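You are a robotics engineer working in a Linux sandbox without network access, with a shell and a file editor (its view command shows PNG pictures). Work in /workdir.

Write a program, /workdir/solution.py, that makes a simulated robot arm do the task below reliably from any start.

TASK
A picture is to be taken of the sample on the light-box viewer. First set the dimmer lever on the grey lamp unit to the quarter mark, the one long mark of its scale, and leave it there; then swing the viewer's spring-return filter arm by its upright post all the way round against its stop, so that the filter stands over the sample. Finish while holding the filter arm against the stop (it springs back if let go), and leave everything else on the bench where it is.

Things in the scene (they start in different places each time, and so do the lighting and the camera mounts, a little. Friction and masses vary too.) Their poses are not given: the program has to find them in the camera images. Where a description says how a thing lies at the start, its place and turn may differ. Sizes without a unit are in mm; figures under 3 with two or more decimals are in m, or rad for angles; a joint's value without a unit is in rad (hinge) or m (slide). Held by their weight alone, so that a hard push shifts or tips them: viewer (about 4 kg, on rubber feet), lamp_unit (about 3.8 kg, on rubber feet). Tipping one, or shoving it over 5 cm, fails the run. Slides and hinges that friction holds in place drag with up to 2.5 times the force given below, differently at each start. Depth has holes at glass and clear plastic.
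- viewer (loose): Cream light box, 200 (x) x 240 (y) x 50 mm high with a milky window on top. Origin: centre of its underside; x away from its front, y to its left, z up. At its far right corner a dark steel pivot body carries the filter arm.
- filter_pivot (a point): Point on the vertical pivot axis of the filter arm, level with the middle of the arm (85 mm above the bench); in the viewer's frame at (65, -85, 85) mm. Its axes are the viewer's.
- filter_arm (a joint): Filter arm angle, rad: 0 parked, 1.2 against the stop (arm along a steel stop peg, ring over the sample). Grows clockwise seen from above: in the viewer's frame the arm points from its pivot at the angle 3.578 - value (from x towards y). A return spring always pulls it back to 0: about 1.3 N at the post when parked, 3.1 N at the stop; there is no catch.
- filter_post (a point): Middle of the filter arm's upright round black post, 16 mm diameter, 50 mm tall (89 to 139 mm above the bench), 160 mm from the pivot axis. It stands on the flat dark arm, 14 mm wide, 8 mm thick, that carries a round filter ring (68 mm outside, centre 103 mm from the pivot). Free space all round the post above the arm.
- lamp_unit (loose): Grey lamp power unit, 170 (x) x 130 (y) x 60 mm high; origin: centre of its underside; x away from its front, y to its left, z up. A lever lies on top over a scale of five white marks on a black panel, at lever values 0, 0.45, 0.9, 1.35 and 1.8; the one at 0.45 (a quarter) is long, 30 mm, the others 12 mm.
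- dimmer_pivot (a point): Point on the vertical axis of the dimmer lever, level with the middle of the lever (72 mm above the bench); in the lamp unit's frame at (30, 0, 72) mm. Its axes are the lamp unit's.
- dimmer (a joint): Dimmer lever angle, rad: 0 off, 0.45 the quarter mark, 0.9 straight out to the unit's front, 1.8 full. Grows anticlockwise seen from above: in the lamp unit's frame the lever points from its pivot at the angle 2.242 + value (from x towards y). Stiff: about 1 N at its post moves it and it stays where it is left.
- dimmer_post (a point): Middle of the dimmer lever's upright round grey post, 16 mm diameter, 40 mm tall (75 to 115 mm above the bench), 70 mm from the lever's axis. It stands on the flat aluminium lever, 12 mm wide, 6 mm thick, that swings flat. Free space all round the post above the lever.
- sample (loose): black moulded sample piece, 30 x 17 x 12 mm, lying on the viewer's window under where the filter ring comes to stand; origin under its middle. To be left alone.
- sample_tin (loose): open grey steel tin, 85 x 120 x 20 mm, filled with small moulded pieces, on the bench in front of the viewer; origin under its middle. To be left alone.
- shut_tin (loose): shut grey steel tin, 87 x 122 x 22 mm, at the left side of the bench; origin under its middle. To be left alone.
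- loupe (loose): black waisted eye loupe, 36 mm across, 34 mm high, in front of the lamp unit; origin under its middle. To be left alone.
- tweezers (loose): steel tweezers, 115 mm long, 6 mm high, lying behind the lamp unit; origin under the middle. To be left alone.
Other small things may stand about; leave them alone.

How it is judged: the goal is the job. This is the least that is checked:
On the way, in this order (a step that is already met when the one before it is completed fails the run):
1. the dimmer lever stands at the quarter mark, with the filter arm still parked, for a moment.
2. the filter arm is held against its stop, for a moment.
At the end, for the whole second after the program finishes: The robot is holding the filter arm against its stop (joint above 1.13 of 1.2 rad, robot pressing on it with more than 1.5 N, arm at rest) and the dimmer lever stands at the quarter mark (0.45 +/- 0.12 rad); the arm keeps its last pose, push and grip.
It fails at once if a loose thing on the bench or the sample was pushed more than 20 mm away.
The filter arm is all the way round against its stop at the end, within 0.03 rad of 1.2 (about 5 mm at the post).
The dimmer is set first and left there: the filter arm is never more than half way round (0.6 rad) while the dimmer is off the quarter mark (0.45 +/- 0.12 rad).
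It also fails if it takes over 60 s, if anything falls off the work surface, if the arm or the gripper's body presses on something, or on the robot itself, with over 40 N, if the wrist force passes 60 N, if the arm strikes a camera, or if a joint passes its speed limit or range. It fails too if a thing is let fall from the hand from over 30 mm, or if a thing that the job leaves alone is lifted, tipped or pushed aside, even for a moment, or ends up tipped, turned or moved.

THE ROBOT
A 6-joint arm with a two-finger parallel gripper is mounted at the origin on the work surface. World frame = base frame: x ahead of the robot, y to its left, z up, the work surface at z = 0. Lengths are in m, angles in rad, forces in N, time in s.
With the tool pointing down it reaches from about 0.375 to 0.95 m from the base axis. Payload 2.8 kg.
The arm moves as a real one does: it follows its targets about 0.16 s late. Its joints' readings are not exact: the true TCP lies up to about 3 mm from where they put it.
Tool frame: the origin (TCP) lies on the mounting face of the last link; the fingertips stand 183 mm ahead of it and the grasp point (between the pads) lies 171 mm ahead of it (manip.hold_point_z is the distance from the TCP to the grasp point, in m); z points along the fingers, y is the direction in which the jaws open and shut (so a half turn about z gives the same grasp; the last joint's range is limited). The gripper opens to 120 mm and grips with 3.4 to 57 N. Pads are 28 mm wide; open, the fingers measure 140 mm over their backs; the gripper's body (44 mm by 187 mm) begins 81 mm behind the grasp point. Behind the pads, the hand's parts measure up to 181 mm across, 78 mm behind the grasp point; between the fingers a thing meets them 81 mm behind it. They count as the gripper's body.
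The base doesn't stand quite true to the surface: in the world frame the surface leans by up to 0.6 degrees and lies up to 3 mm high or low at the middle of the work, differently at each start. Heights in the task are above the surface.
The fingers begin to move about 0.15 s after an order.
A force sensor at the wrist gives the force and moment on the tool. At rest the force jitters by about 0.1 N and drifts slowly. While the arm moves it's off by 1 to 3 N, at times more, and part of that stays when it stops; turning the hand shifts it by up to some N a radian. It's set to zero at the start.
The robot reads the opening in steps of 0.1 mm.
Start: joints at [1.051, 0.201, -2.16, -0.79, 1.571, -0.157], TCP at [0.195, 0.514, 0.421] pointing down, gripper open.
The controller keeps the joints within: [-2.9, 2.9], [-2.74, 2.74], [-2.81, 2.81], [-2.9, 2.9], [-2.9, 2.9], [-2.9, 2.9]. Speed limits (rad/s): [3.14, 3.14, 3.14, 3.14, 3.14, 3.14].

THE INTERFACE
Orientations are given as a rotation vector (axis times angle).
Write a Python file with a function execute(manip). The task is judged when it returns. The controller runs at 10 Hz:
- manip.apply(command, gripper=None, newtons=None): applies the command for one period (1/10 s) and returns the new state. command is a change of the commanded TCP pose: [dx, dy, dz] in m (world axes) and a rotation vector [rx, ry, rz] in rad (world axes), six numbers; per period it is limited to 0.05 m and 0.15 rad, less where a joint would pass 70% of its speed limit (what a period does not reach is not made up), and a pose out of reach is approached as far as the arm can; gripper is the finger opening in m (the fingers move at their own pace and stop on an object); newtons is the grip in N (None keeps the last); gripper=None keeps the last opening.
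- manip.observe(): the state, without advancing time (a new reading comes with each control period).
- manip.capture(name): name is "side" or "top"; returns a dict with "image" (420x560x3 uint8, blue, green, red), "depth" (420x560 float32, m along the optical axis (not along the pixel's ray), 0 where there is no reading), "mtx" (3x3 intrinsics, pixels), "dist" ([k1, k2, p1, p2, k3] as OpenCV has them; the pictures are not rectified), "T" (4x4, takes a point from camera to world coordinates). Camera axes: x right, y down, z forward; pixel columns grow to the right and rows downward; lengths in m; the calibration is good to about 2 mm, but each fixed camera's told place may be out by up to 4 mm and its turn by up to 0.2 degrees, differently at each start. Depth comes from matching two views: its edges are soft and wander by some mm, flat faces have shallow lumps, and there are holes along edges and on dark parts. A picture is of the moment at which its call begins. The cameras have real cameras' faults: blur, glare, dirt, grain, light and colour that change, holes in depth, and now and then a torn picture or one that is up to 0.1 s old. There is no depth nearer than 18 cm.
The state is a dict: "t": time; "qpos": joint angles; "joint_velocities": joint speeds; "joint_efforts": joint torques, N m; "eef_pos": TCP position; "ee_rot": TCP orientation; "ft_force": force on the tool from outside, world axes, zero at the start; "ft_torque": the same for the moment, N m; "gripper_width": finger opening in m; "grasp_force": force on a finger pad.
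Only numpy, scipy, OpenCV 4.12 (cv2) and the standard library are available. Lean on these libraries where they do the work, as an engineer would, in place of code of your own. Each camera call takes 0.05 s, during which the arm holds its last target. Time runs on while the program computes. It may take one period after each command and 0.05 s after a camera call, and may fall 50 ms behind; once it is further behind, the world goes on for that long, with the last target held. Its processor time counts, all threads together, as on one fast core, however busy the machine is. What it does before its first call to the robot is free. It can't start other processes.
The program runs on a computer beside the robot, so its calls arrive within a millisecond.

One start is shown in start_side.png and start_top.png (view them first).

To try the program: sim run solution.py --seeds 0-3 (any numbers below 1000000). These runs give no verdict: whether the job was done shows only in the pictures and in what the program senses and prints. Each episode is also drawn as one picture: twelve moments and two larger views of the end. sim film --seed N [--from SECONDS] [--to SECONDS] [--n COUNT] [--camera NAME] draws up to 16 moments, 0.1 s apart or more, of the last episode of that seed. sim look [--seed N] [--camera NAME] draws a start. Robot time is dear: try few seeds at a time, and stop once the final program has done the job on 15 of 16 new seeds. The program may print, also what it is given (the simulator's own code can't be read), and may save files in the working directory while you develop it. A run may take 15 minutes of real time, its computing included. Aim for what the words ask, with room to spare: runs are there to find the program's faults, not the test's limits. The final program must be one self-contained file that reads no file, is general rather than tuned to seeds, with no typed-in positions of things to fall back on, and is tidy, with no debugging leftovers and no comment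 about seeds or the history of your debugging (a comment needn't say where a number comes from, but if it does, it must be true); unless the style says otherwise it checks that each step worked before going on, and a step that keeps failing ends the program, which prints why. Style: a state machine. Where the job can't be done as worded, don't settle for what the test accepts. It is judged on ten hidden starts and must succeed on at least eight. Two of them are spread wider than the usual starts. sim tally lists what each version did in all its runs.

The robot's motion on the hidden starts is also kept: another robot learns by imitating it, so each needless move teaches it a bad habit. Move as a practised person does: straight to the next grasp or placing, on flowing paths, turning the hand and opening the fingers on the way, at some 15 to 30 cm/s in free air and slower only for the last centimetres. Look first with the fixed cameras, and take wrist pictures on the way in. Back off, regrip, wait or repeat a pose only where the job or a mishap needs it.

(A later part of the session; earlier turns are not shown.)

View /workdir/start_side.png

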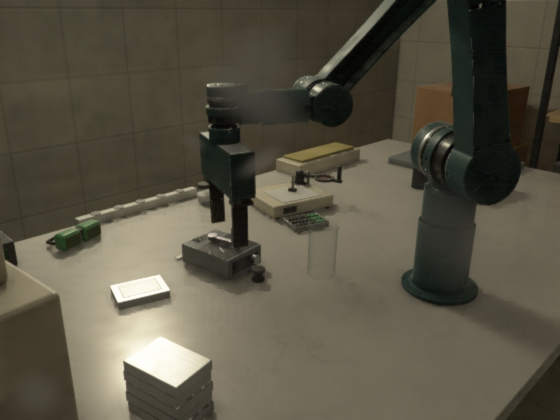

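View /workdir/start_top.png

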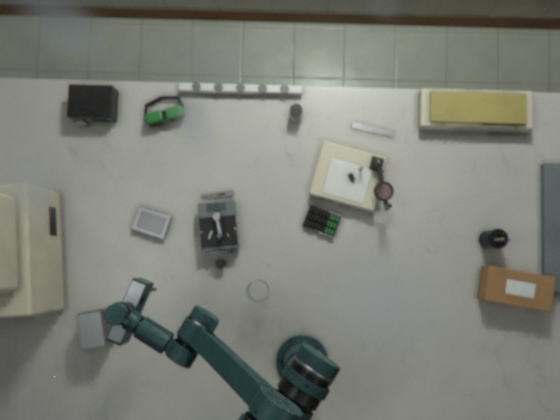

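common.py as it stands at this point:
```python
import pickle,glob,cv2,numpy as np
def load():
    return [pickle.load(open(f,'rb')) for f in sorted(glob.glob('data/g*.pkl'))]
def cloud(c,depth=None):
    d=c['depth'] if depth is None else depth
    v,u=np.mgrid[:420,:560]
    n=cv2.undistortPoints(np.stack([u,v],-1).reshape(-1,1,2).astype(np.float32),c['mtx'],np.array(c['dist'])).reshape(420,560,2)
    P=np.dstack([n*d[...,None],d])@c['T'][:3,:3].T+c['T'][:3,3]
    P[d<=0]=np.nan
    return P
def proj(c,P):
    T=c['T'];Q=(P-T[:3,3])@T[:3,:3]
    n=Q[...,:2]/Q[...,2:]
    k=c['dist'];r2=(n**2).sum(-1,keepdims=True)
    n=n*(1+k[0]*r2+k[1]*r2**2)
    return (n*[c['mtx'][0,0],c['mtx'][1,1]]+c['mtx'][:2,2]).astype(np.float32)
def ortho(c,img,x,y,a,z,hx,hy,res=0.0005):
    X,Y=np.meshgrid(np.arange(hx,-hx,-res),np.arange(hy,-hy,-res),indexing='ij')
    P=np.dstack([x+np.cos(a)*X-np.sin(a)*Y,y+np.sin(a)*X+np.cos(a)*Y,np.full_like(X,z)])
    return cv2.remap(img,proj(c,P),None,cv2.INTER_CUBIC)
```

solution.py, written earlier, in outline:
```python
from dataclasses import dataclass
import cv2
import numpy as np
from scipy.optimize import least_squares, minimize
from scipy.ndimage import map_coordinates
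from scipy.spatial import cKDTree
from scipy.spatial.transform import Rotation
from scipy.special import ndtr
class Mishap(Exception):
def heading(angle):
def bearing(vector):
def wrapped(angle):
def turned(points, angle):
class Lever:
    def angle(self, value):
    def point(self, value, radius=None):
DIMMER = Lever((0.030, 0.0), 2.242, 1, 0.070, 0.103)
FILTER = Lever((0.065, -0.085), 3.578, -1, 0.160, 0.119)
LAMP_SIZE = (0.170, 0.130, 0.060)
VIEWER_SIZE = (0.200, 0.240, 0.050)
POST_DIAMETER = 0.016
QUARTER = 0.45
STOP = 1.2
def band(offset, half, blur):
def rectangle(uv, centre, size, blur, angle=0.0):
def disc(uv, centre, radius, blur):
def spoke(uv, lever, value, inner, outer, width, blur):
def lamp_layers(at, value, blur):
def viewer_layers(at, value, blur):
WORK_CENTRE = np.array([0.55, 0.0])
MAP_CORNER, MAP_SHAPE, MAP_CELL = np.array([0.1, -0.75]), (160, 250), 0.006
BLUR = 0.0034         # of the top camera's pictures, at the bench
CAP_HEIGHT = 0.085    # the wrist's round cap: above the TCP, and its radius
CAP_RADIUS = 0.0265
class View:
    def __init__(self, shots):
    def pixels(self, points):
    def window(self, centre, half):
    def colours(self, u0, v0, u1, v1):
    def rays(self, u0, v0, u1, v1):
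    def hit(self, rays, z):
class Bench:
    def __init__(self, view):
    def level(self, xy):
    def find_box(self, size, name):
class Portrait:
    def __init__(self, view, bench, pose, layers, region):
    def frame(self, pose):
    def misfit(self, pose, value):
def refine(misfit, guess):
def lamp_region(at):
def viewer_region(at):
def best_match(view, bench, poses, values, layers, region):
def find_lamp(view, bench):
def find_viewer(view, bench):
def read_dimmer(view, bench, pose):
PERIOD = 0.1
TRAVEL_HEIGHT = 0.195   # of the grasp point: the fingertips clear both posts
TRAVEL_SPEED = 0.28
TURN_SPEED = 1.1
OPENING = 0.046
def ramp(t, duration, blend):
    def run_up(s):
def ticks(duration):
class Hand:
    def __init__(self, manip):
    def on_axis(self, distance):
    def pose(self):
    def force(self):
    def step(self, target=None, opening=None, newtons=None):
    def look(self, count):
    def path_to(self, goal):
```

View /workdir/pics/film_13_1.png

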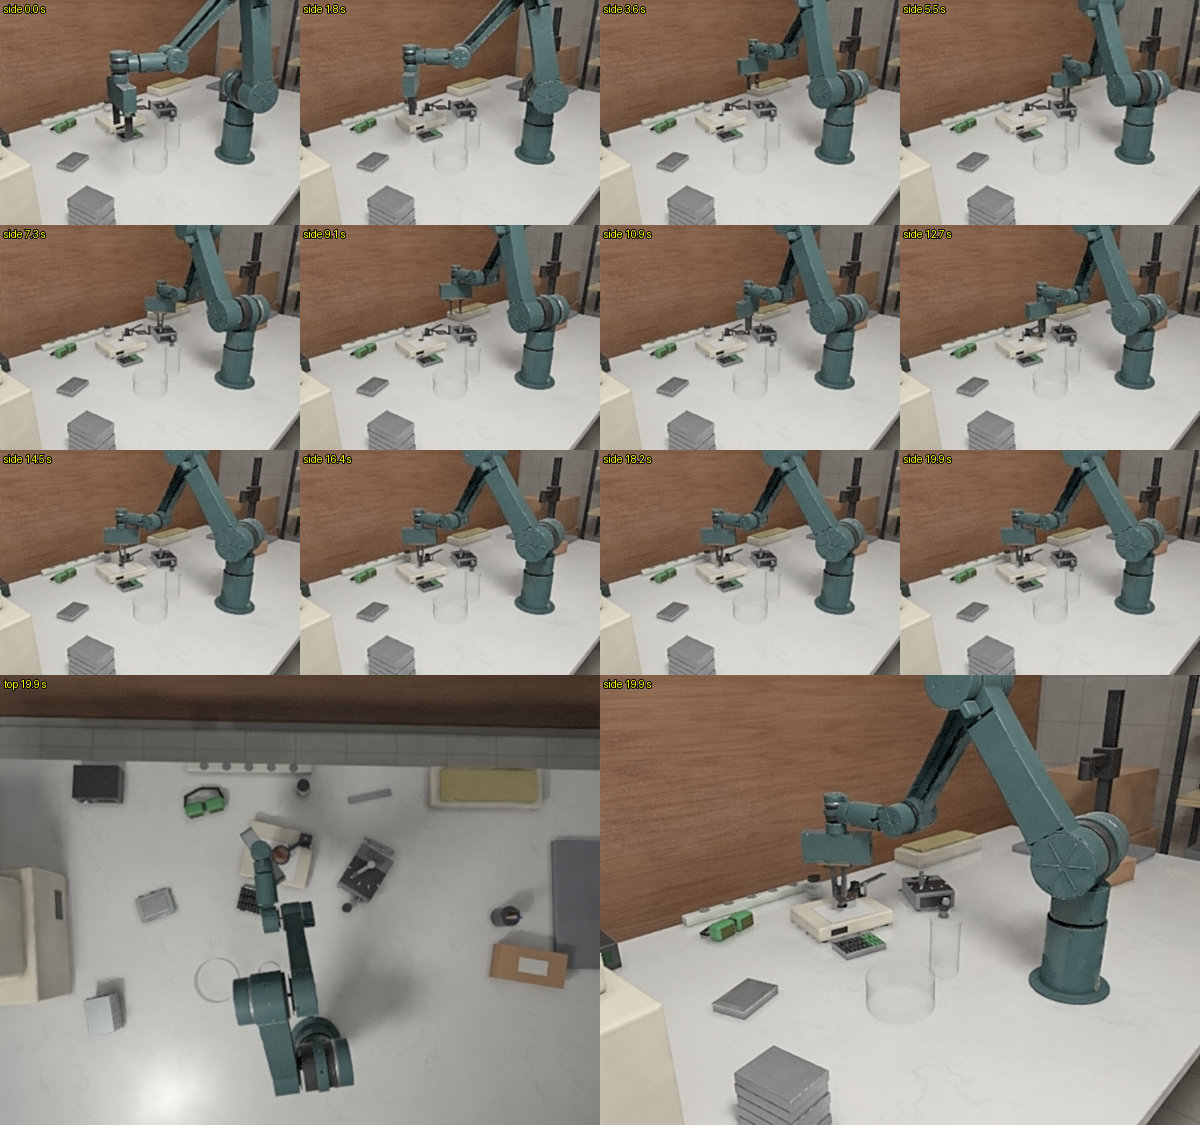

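```bash
cd /workdir; sim run exp1.py --seeds 0,3,5,8,11 2>&1 | grep -v drawn; cat > t3.py <<'E'
from common import load, ortho
from solution import *
import pickle,glob
np.set_printoptions(precision=1,suppress=True,linewidth=200)
def cap(view,state,H,Rr,fitr=False):
    c=state['eef_pos']+Rotation.from_rotvec(state['ee_rot']).apply([0,0,-H])
    win=view.window(c,.06);col=view.colours(*win)
    away=bearing(c[:2]-view.eye[:2])
    d=heading(away+np.linspace(-1.9,1.9,48)).T
    col=cv2.GaussianBlur(np.sqrt(col),(0,0),.5)
    o=view.pixels([c,c+[.01,0,0],c+[0,.01,0]]);J=(o[1:]-o[0])/.01
    def score(s,r=Rr):
        def at(r):
            uv=o[0]-win[:2]+(s[...,None,:]+r*d)@J
            return np.stack([map_coordinates(col[...,k],[uv[...,1],uv[...,0]],order=3 if fitr else 1,mode='nearest') for k in range(3)],-1)
        return np.sqrt(np.linalg.norm(at(r+.002)-at(r-.002),axis=-1)).mean(-1)
    g=np.mgrid[-14:15,-14:15].reshape(2,-1).T*.001
    s=g[score(g).argmax()]
    if fitr:
        r=minimize(lambda x:-score(x[:2]*.001,x[2]*.001),[*s*1000,Rr*1000],method='Powell');return r.x
    g=s+g/10
    s=g[score(g).argmax()]
    return s,c
ims=[]
for f in sorted(glob.glob('data/e*.pkl')):
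    o=pickle.load(open(f,'rb'));print(o['lp'][:2]*1000,o['vp'][:2]*1000);row=[]
    b=Bench(View(o['looks'][0][1]))
    for tag,sh,st in o['looks']:
        v=View(sh);s,c=cap(v,st,.085,.0265)
        _,rays,dep=v.rays(*v.window(c+[*s,0],.012))
        print('  ',tag,s*1000,cap(v,st,.085,.0265,True),'h',round(1000*(np.nanmedian(v.eye[2]+rays[:,2]*dep*b.depth_scale)-st['eef_pos'][2]),1))
        im=ortho(sh[0],np.median(v.images,0).astype(np.float32),c[0],c[1],0,c[2],.06,.06,.0004);im=np.clip(im/im.max()*400,0,255).astype(np.uint8)
        cv2.circle(im,(int(150-s[1]/.0004),int(150-s[0]/.0004)),int(.0265/.0004),(0,0,255));row.append(im)
    ims.append(np.hstack(row))
cv2.imwrite('pics/a.png',np.vstack(ims))
E
python3 t3.py
```

View /workdir/pics/a.png

```text
seed 0: ran (21.77 s, 0.57 s of it while the program computed)
  peaks (forces smoothed over 0.04 s; joint_speed as a share of its limit): {'wrist_N': 17.05, 'joint_speed': 0.36}
  printed:
    [0.530789   0.37688775 0.54633614] 1.6987160286667762 [ 0.54919416 -0.10619209 -0.55689041] 0.6167
    dimmer 0.44527789715150823
    a 1.2840000000000003
    dimmer 0.4432661225256884
seed 3: ran (23.11 s, 0.61 s of it while the program computed)
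  peaks (forces smoothed over 0.04 s; joint_speed as a share of its limit): {'wrist_N': 17.97, 'joint_speed': 0.35}
  printed:
    [ 0.56028765 -0.2806194  -0.17568714] 1.0624638428283912 [0.46770339 0.33065273 0.19267182] 0.6417
    dimmer 0.5609527181619215
    a 1.3000000000000003
    dimmer 0.5617151184467
seed 5: ran (21.64 s, 0.64 s of it while the program computed)
  peaks (forces smoothed over 0.04 s; joint_speed as a share of its limit): {'wrist_N': 17.08, 'joint_speed': 0.36}
  printed:
    [ 0.62167615 -0.18942535 -0.26351163] 1.732476093721233 [ 0.53274065  0.34992233 -0.04328207] 0.65
    dimmer 0.48740243716887255
    a 1.2280000000000002
    dimmer 0.48602837787978503
seed 8: ran (21.72 s, 0.62 s of it while the program computed)
  peaks (forces smoothed over 0.04 s; joint_speed as a share of its limit): {'wrist_N': 11.79, 'joint_speed': 0.42}
  printed:
    [ 0.6242827   0.18082976 -0.18503174] 1.3555117763053581 [ 0.58378526 -0.07875535  0.40488243] 0.6
    dimmer 0.5485258445222009
    a 1.2880000000000003
    dimmer 0.5436170912027566
seed 11: ran (21.61 s, 0.61 s of it while the program computed)
  peaks (forces smoothed over 0.04 s; joint_speed as a share of its limit): {'wrist_N': 12.82, 'joint_speed': 0.34}
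  printed:
    [ 0.55642709  0.3368588  -0.50795916] 1.4615900964292041 [ 0.45143834 -0.23174433 -0.15701235] 0.65
    dimmer 0.5484316635643387
    a 1.2520000000000002
    dimmer 0.5489657577581482
5 run
[ 595.3 -161.5] [660.1 146.4]
   start [-3. -2.] [-2.9 -1.9 26.8] h 98.3
   grip1 [-1.9 -1.1] [-4.   4.5 29.8] h 99.9
   set [2.1 2.7] [-5.8  7.4 30.6] h 96.0
   grip2 [1.1 1.9] [-5.3  5.2 31.9] h 98.2
   end [0.8 5.2] [-3.1  3.8 29.6] h 98.8
[624.3 180.8] [583.8 -78.8]
   start [-1.6  2.7] [-1.3 -0.3 28.7] h 102.0
   grip1 [ 0.4 -4.7] [-2.3 -5.3 28.9] h 100.3
   set [ 3.  -2.9] [-3.2 -4.5 31.1] h 99.7
   grip2 [ 1.2 -7. ] [-1.9 -3.8 30. ] h 99.1
   end [15.2 -1.2] [14.5 -1.  27.1] h 97.7
[ 560.3 -280.6] [467.7 330.7]
   start [-2.7  1.6] [-2.1 -1.2 28.9] h 101.9
   grip1 [  0.2 -10.6] [-0.4 -8.3 28.3] h 102.8
   set [  0.6 -10. ] [-2.2 -6.1 30.1] h 103.9
   grip2 [1.4 0. ] [-0.4 -5.2 30.3] h 101.8
   end [-1.3 -0.8] [-1.4 -1.6 27. ] h 99.8
[530.8 376.9] [ 549.2 -106.2]
   start [-1.5  9.8] [-0.6  7.7 28.2] h 97.7
   grip1 [5.1 1.1] [ 4.7  0.3 27.2] h 100.9
   set [3.6 2. ] [ 3.9  2.7 25.8] h 97.2
   grip2 [-3.2 -6. ] [-3.2 -2.8 29.1] h 102.2
   end [ 1.2 -2.6] [-0.7 -1.3 28.4] h 100.0
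[ 621.7 -189.4] [532.7 349.9]
   start [-0.6  9.3] [-0.5  9.2 26.4] h 98.8
   grip1 [ 0.8 -5.6] [-1.  -3.5 28.5] h 100.9
   set [ 0.6 -3.1] [-0.7 -1.1 28.4] h 102.1
   grip2 [0.7 1.8] [-0.7  0.6 27.8] h 100.5
   end [2.1 2.2] [ 1.1  0.6 28. ] h 99.5
[556.4 336.9] [ 451.4 -231.7]
   start [-5.4  5.7] [-5.1  3.1 28.3] h 100.9
   grip1 [-0.5  6.1] [ 0.7  8.3 24.9] h 97.9
   set [-3.8  2.7] [-5.5 -2.3 30.6] h 101.6
   grip2 [-4.4 -3.7] [-5.3  1.7 30.5] h 101.0
   end [-2.8 -3.1] [-4.  -4.7 24.8] h 101.1
```

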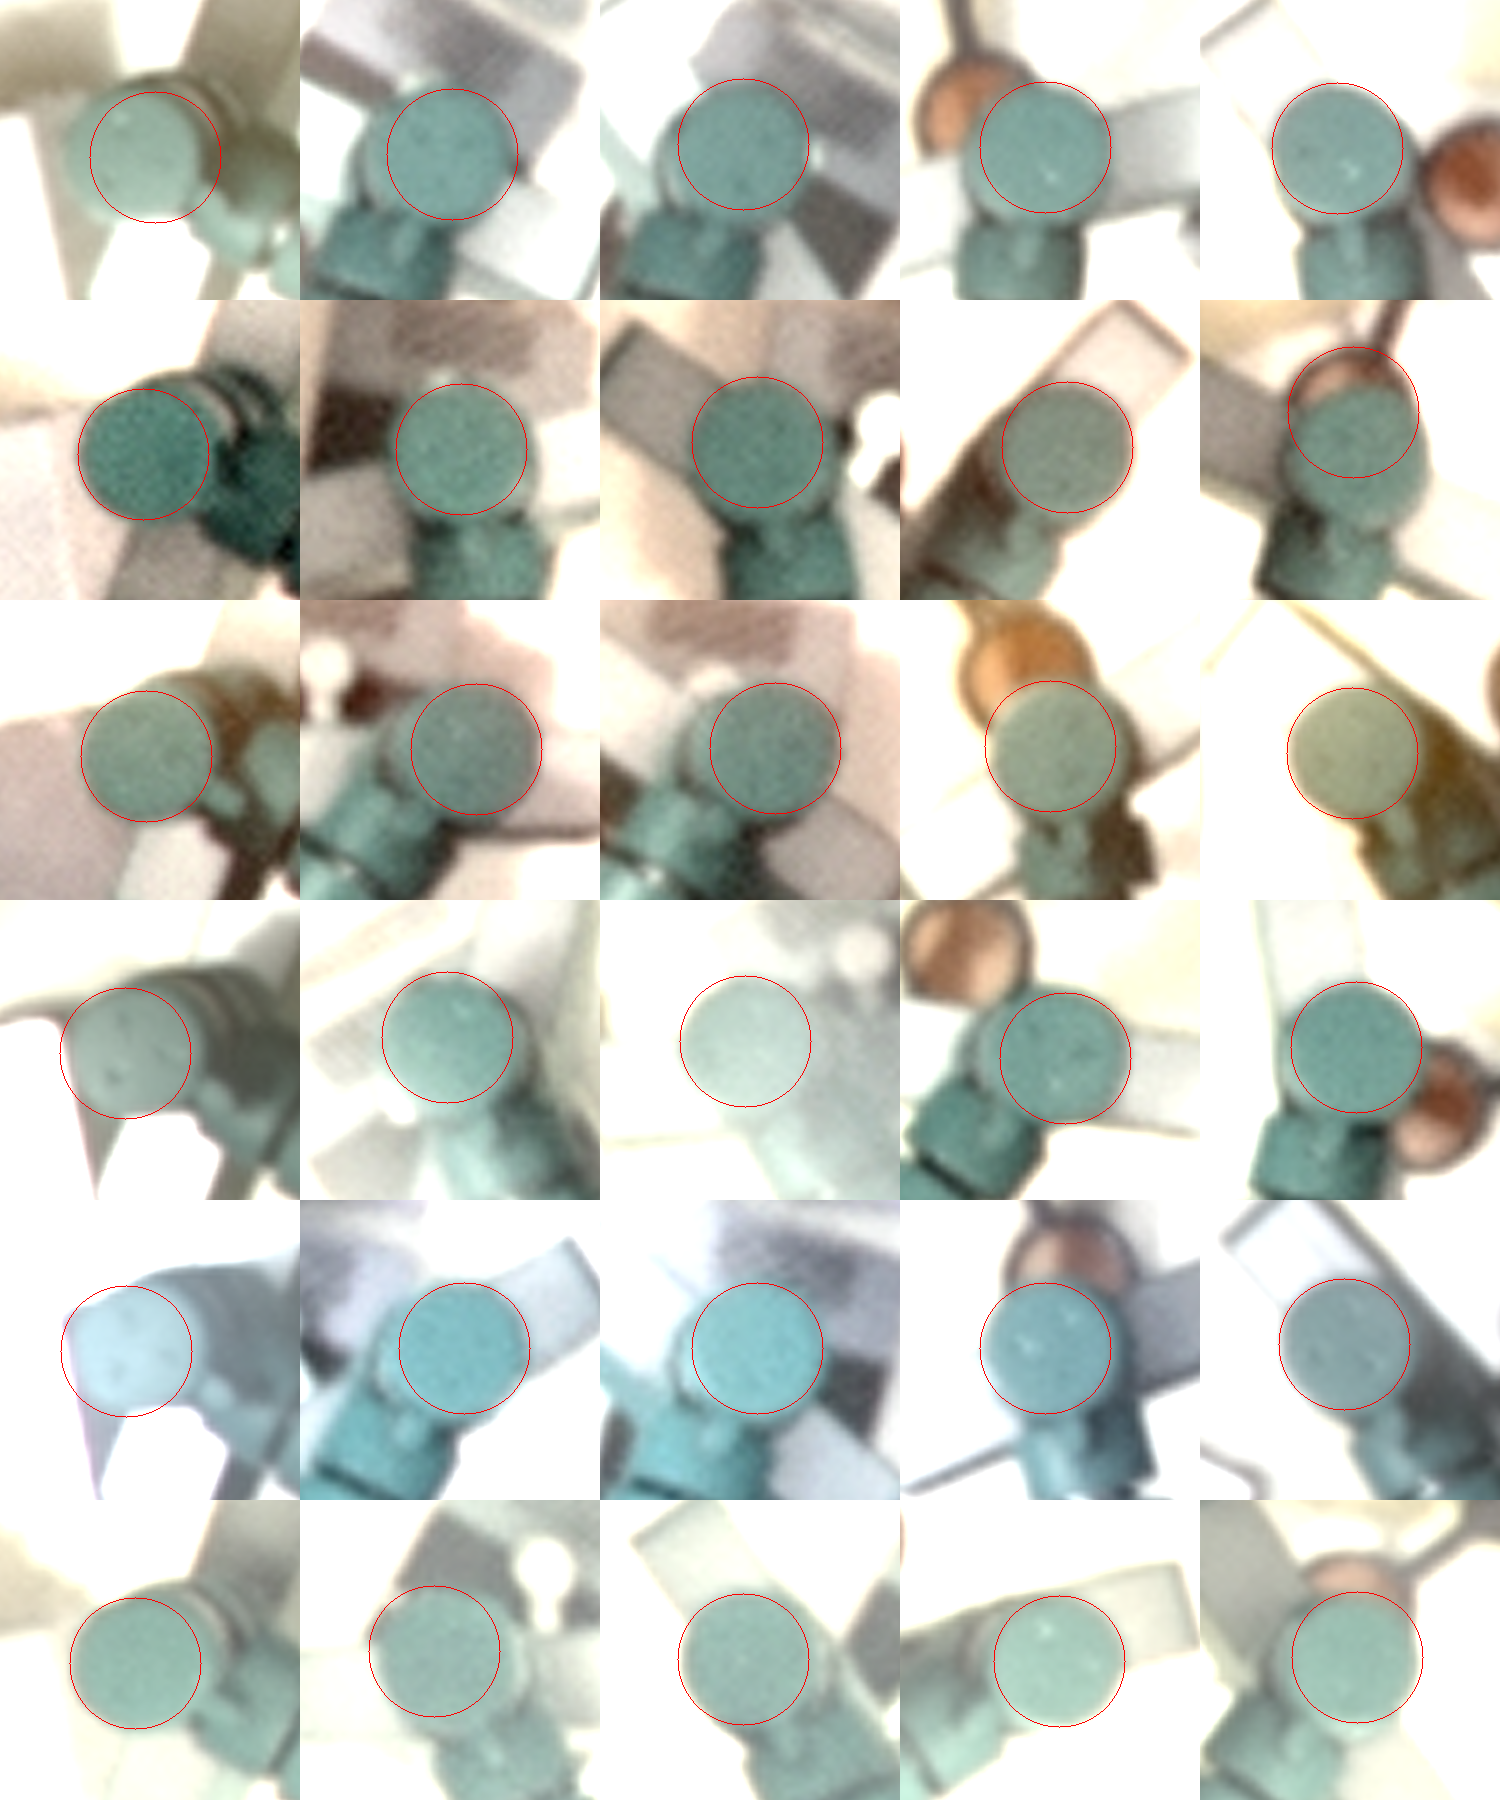

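```bash
cd /workdir; cat > t4.py <<'E'
from common import load, ortho
from solution import *
import pickle,glob,sys
np.set_printoptions(precision=1,suppress=True,linewidth=200)
def cap(view,state,H,Rr,gam,arc=1.75):
    c=state['eef_pos']+Rotation.from_rotvec(state['ee_rot']).apply([0,0,-H])
    win=view.window(c,.06);col=(view.colours(*win)/255)**gam
    away=bearing(c[:2]-view.eye[:2])
    d=heading(away+np.linspace(-arc,arc,40)).T
    o=view.pixels([c,c+[.01,0,0],c+[0,.01,0]]);J=(o[1:]-o[0])/.01
    def at(p):
        uv=o[0]-win[:2]+p@J
        return np.stack([map_coordinates(col[...,k],[uv[...,1],uv[...,0]],order=1,mode='nearest') for k in range(3)],-1)
    g=np.mgrid[-15:16:1.5,-15:16:1.5].reshape(2,-1).T*.001
    fg=np.median(at(g),0)
    un=lambda p:np.log(np.linalg.norm(at(p)-fg,axis=-1)/np.linalg.norm(fg)+.08*gam)
    s=g[(un(g[:,None]+(Rr+.003)*d)-un(g[:,None]+(Rr-.004)*d)).mean(1).argmax()]
    s0=s
    for _ in range(3):
        rr=np.linspace(-.006,.006,13)
        pr=at(s+(Rr+rr)[:,None,None]*d)
        step=pr[-1]-pr[0];con=np.linalg.norm(step,axis=-1)
        al=np.clip(((pr-pr[0])*step).sum(-1)/(con**2+1e-12),0,1)
        edge=rr[-1]-np.trapezoid(al,rr,axis=0)
        w=np.clip(con/np.linalg.norm(fg)/(.2*gam),0,1)
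        r=least_squares(lambda x:w*(d@x-edge*1000),[0,0],loss='cauchy',f_scale=.7)
        s=s+r.x/1000
    return s,c,np.median(abs(r.fun)),s0
def depthcap(view,b,state,H,Rr):
    c=state['eef_pos']+Rotation.from_rotvec(state['ee_rot']).apply([0,0,-H])
    _,rays,dep=view.rays(*view.window(c,.06))
    z=view.eye[2]+rays[:,2]*dep*b.depth_scale;xy=view.hit(rays,c[2])-c[:2]
    ok=np.isfinite(z)&(xy@heading(bearing(c[:2]-view.eye[:2]))>-.008)&(xy@heading(bearing(c[:2]))>-.015)
    return least_squares(lambda s:disc(xy[ok],s,Rr,.003)-np.clip((z[ok]-c[2]+.07)/.04,0,1),[0,0],x_scale=.001).x
O=[pickle.load(open(f,'rb')) for f in sorted(glob.glob('data/e*.pkl'))]
for o in O:
    o['b']=Bench(View(o['looks'][0][1]));o['fin']=read_dimmer(View(o['looks'][-1][1]),o['b'],o['lp'])
def pred(o,s):
    st=o['looks'][2][2];Rm=Rotation.from_rotvec(st['ee_rot']);g=st['eef_pos']+Rm.apply([0,0,.174])
    P=o['lp'][:2]+turned(np.array(DIMMER.pivot),o['lp'][2])-s
    a=bearing(-Rm.apply([1,0,0]));off=(g[:2]-P)@heading(a+np.pi/2)
    return wrapped(a+np.arcsin(off/.07)-o['lp'][2]-DIMMER.zero)
if __name__=='__main__':
  for gam,Rr in ((1,.0285),(2.2,.0295),(1,.0275)):
    ims=[];print(gam,Rr)
    for o in O:
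        row=[];S=[];Q=[]
        for tag,sh,st in o['looks']:
            v=View(sh);s,c,q,s0=cap(v,st,.1,Rr,gam);S.append(s);Q.append(q)
            im=ortho(sh[0],np.median(v.images,0).astype(np.float32),c[0],c[1],0,c[2],.06,.06,.0004);im=np.clip(im/im.max()*300,0,255).astype(np.uint8)
            cv2.circle(im,(int(150-s[1]/.0004),int(150-s[0]/.0004)),int(Rr/.0004),(0,0,255));row.append(im)
        ims.append(np.hstack(row))
        print(*(np.array(S)*1000),np.array(Q),'err mrad',np.array([pred(o,s)-o['fin'] for s in [np.zeros(2)]+S])*1000)
    if Rr==.0285: cv2.imwrite('pics/a.png',np.vstack(ims))
  print('depth')
  for o in O:
    S=[depthcap(View(sh),o['b'],st,.1,.03) for tag,sh,st in o['looks']]
    print(*(np.array(S)*1000),'err mrad',np.array([pred(o,s)-o['fin'] for s in [np.zeros(2)]+S])*1000)
E
python3 t4.py
```

View /workdir/pics/a.png

```text
1 0.0285
[-1.5 12.5] [-4.7  4.6] [-3.2  7.6] [-3.6  3.8] [-4.   3.6] [1.  0.4 0.5 0.5 0.3] err mrad [ -2.8 -82.7  17.2 -23.8  11.   17.3]
[ 0.1 -4.7] [-4.8 -5.7] [-1.9 -4.6] [-2.9 -2. ] [-5.  -3.2] [0.2 0.7 0.4 0.3 0.4] err mrad [-101.9  -48.5    4.4  -33.4  -54.4  -22.3]
[-0.4 -5.5] [-1.7 -4.6] [-2.8 -4.7] [-0.9 -4.5] [-2.1 -6.5] [0.5 0.3 0.7 0.9 0.4] err mrad [-43.4  23.3  24.6  35.2  16.   50. ]
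[1.7 2. ] [ 0.4 -4.9] [ 0.1 -3.1] [-3.3 -0.7] [-2.9  0.2] [0.9 0.7 0.3 0.5 0.4] err mrad [ -0.  -26.6  69.9  43.7   6.1  -6.8]
[4.3 1. ] [-2.9 -0.5] [-4.2  1.7] [-1.8 -1.9] [ 0.6 -3.9] [1.3 0.3 0.3 0.8 0.3] err mrad [-26.1 -77.6   6.7  -5.1  11.9   9.9]
[-3.2 -1.7] [-5.  -1.4] [-5.9 -2.5] [-4.3  3.1] [-5.5  2.6] [0.6 0.6 0.2 0.4 0.4] err mrad [-141.6  -89.7  -71.8  -53.  -117.3  -98.5]
2.2 0.0295
[-0.6 12.4] [-5.6  5.2] [-5.9 10.2] [-4.4  3.8] [-4.5  3.4] [1.1 0.6 0.6 0.7 0.4] err mrad [ -2.8 -92.3  23.4 -11.5  20.   24.6]
[ 0.3 -5.1] [-6.2 -6.4] [-2.7 -4.5] [-3.1 -1.7] [10.4  1.3] [0.3 0.4 0.4 0.3 0.6] err mrad [-101.9  -46.    24.8  -27.3  -55.4 -205.5]
[ 0.2 -6. ] [-1.8 -4. ] [-2.9 -4. ] [-2.6 -5.3] [-2.1 -6.9] [0.6 0.4 0.7 0.8 0.4] err mrad [-43.4  24.7  18.2  27.3  40.7  54.8]
[1.8 1.6] [ 0.7 -5.6] [-0.4 -3.5] [-3.6 -0.1] [-3.3  0.3] [1.  0.8 0.4 0.4 0.4] err mrad [ -0.  -19.7  79.9  49.7  -3.   -9.4]
[5.  0.5] [-3.4 -0. ] [-5.5  3.9] [-2.2 -2. ] [ 0.5 -4.4] [1.5 0.4 0.5 0.6 0.4] err mrad [-26.1 -79.3   5.9 -16.5  16.   16.7]
[-2.8 -2.4] [-5.9 -2.2] [-6.2 -2.9] [-4.4  3.8] [-6.2  3.1] [0.8 0.8 0.3 0.6 0.3] err mrad [-141.6  -89.   -54.5  -44.8 -121.3  -94.2]
1 0.0275
[ 0.3 -6.1] [-3.8  3.9] [-1.7  6.1] [-2.7  3. ] [-2.9  4.1] [0.6 0.5 0.6 0.6 0.2] err mrad [ -2.8  41.1  12.1 -30.5   6.3  -0.3]
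[-0.1 -3.5] [-3.6 -5.3] [-0.6 -4.1] [-2.5 -3.2] [-3.7 -4. ] [0.2 0.7 0.5 0.2 0.4] err mrad [-101.9  -60.7  -10.4  -50.4  -43.4  -24. ]
[-0.8 -4.3] [-1.3 -5.8] [-2.3 -5.9] [ 0.2 -3.1] [-1.9 -5.2] [0.4 0.3 0.6 0.8 0.2] err mrad [-43.4  13.3  34.6  44.1  -9.   33.9]
[1.3 3. ] [ 1.  -3.7] [ 0.8 -2.1] [-2.7 -1.8] [-2.  -0.5] [0.6 0.6 0.3 0.5 0.3] err mrad [ -0.  -41.1  53.8  30.9  22.1   5. ]
[2.9 2. ] [-2.1 -1.5] [-3.1  0.8] [-1. -1.] [ 1.  -2.7] [1.3 0.4 0.4 0.8 0.2] err mrad [-26.1 -75.1   9.5  -6.5  -5.9  -6.4]
[-3.7 -0.4] [-4.1  0.1] [-5.3 -1.3] [-4.9  2.1] [-5.1  1.5] [0.3 0.7 0.3 0.2 0.5] err mrad [-141.6  -95.4  -94.   -68.8 -101.3  -94. ]
depth
[2.2 3.8] [-8.1  8.1] [-8.2  9. ] [-5.7  7.4] [-7.6  7. ] err mrad [ -2.8 -58.4  31.   24.8   7.7  33.3]
[ 0.9 -1.8] [-5.7 -5. ] [-4.2 -5.6] [-4.2 -2.6] [-2.5  0.5] err mrad [-101.9  -88.8    3.9   -1.6  -36.   -86.2]
[ 0.9 -3. ] [-2.9  0. ] [-5.4 -2.9] [-0.5 -4.3] [-0.9 -5.8] err mrad [-43.4 -15.5 -19.1  36.4  11.5  31.7]
[2.7 1.6] [-2.2 -2.6] [-2.4 -4.6] [-2.6  1.3] [-6.5 -0.2] err mrad [ -0.  -18.4  33.9  61.7 -21.4  -6.4]
[ 4.1 -0.9] [-4.5  3.5] [-5.1  3. ] [ 1.9 -2.8] [-1.1 -3.1] err mrad [-26.1 -54.6 -22.3 -10.2 -13.9  17.9]
[-3.1  1.2] [-9. -4.] [-11.  -5.] [-7.5  3.2] [-4.8  4.5] err mrad [-141.6 -115.2   -3.3   28.7  -80.1 -122.3]
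```

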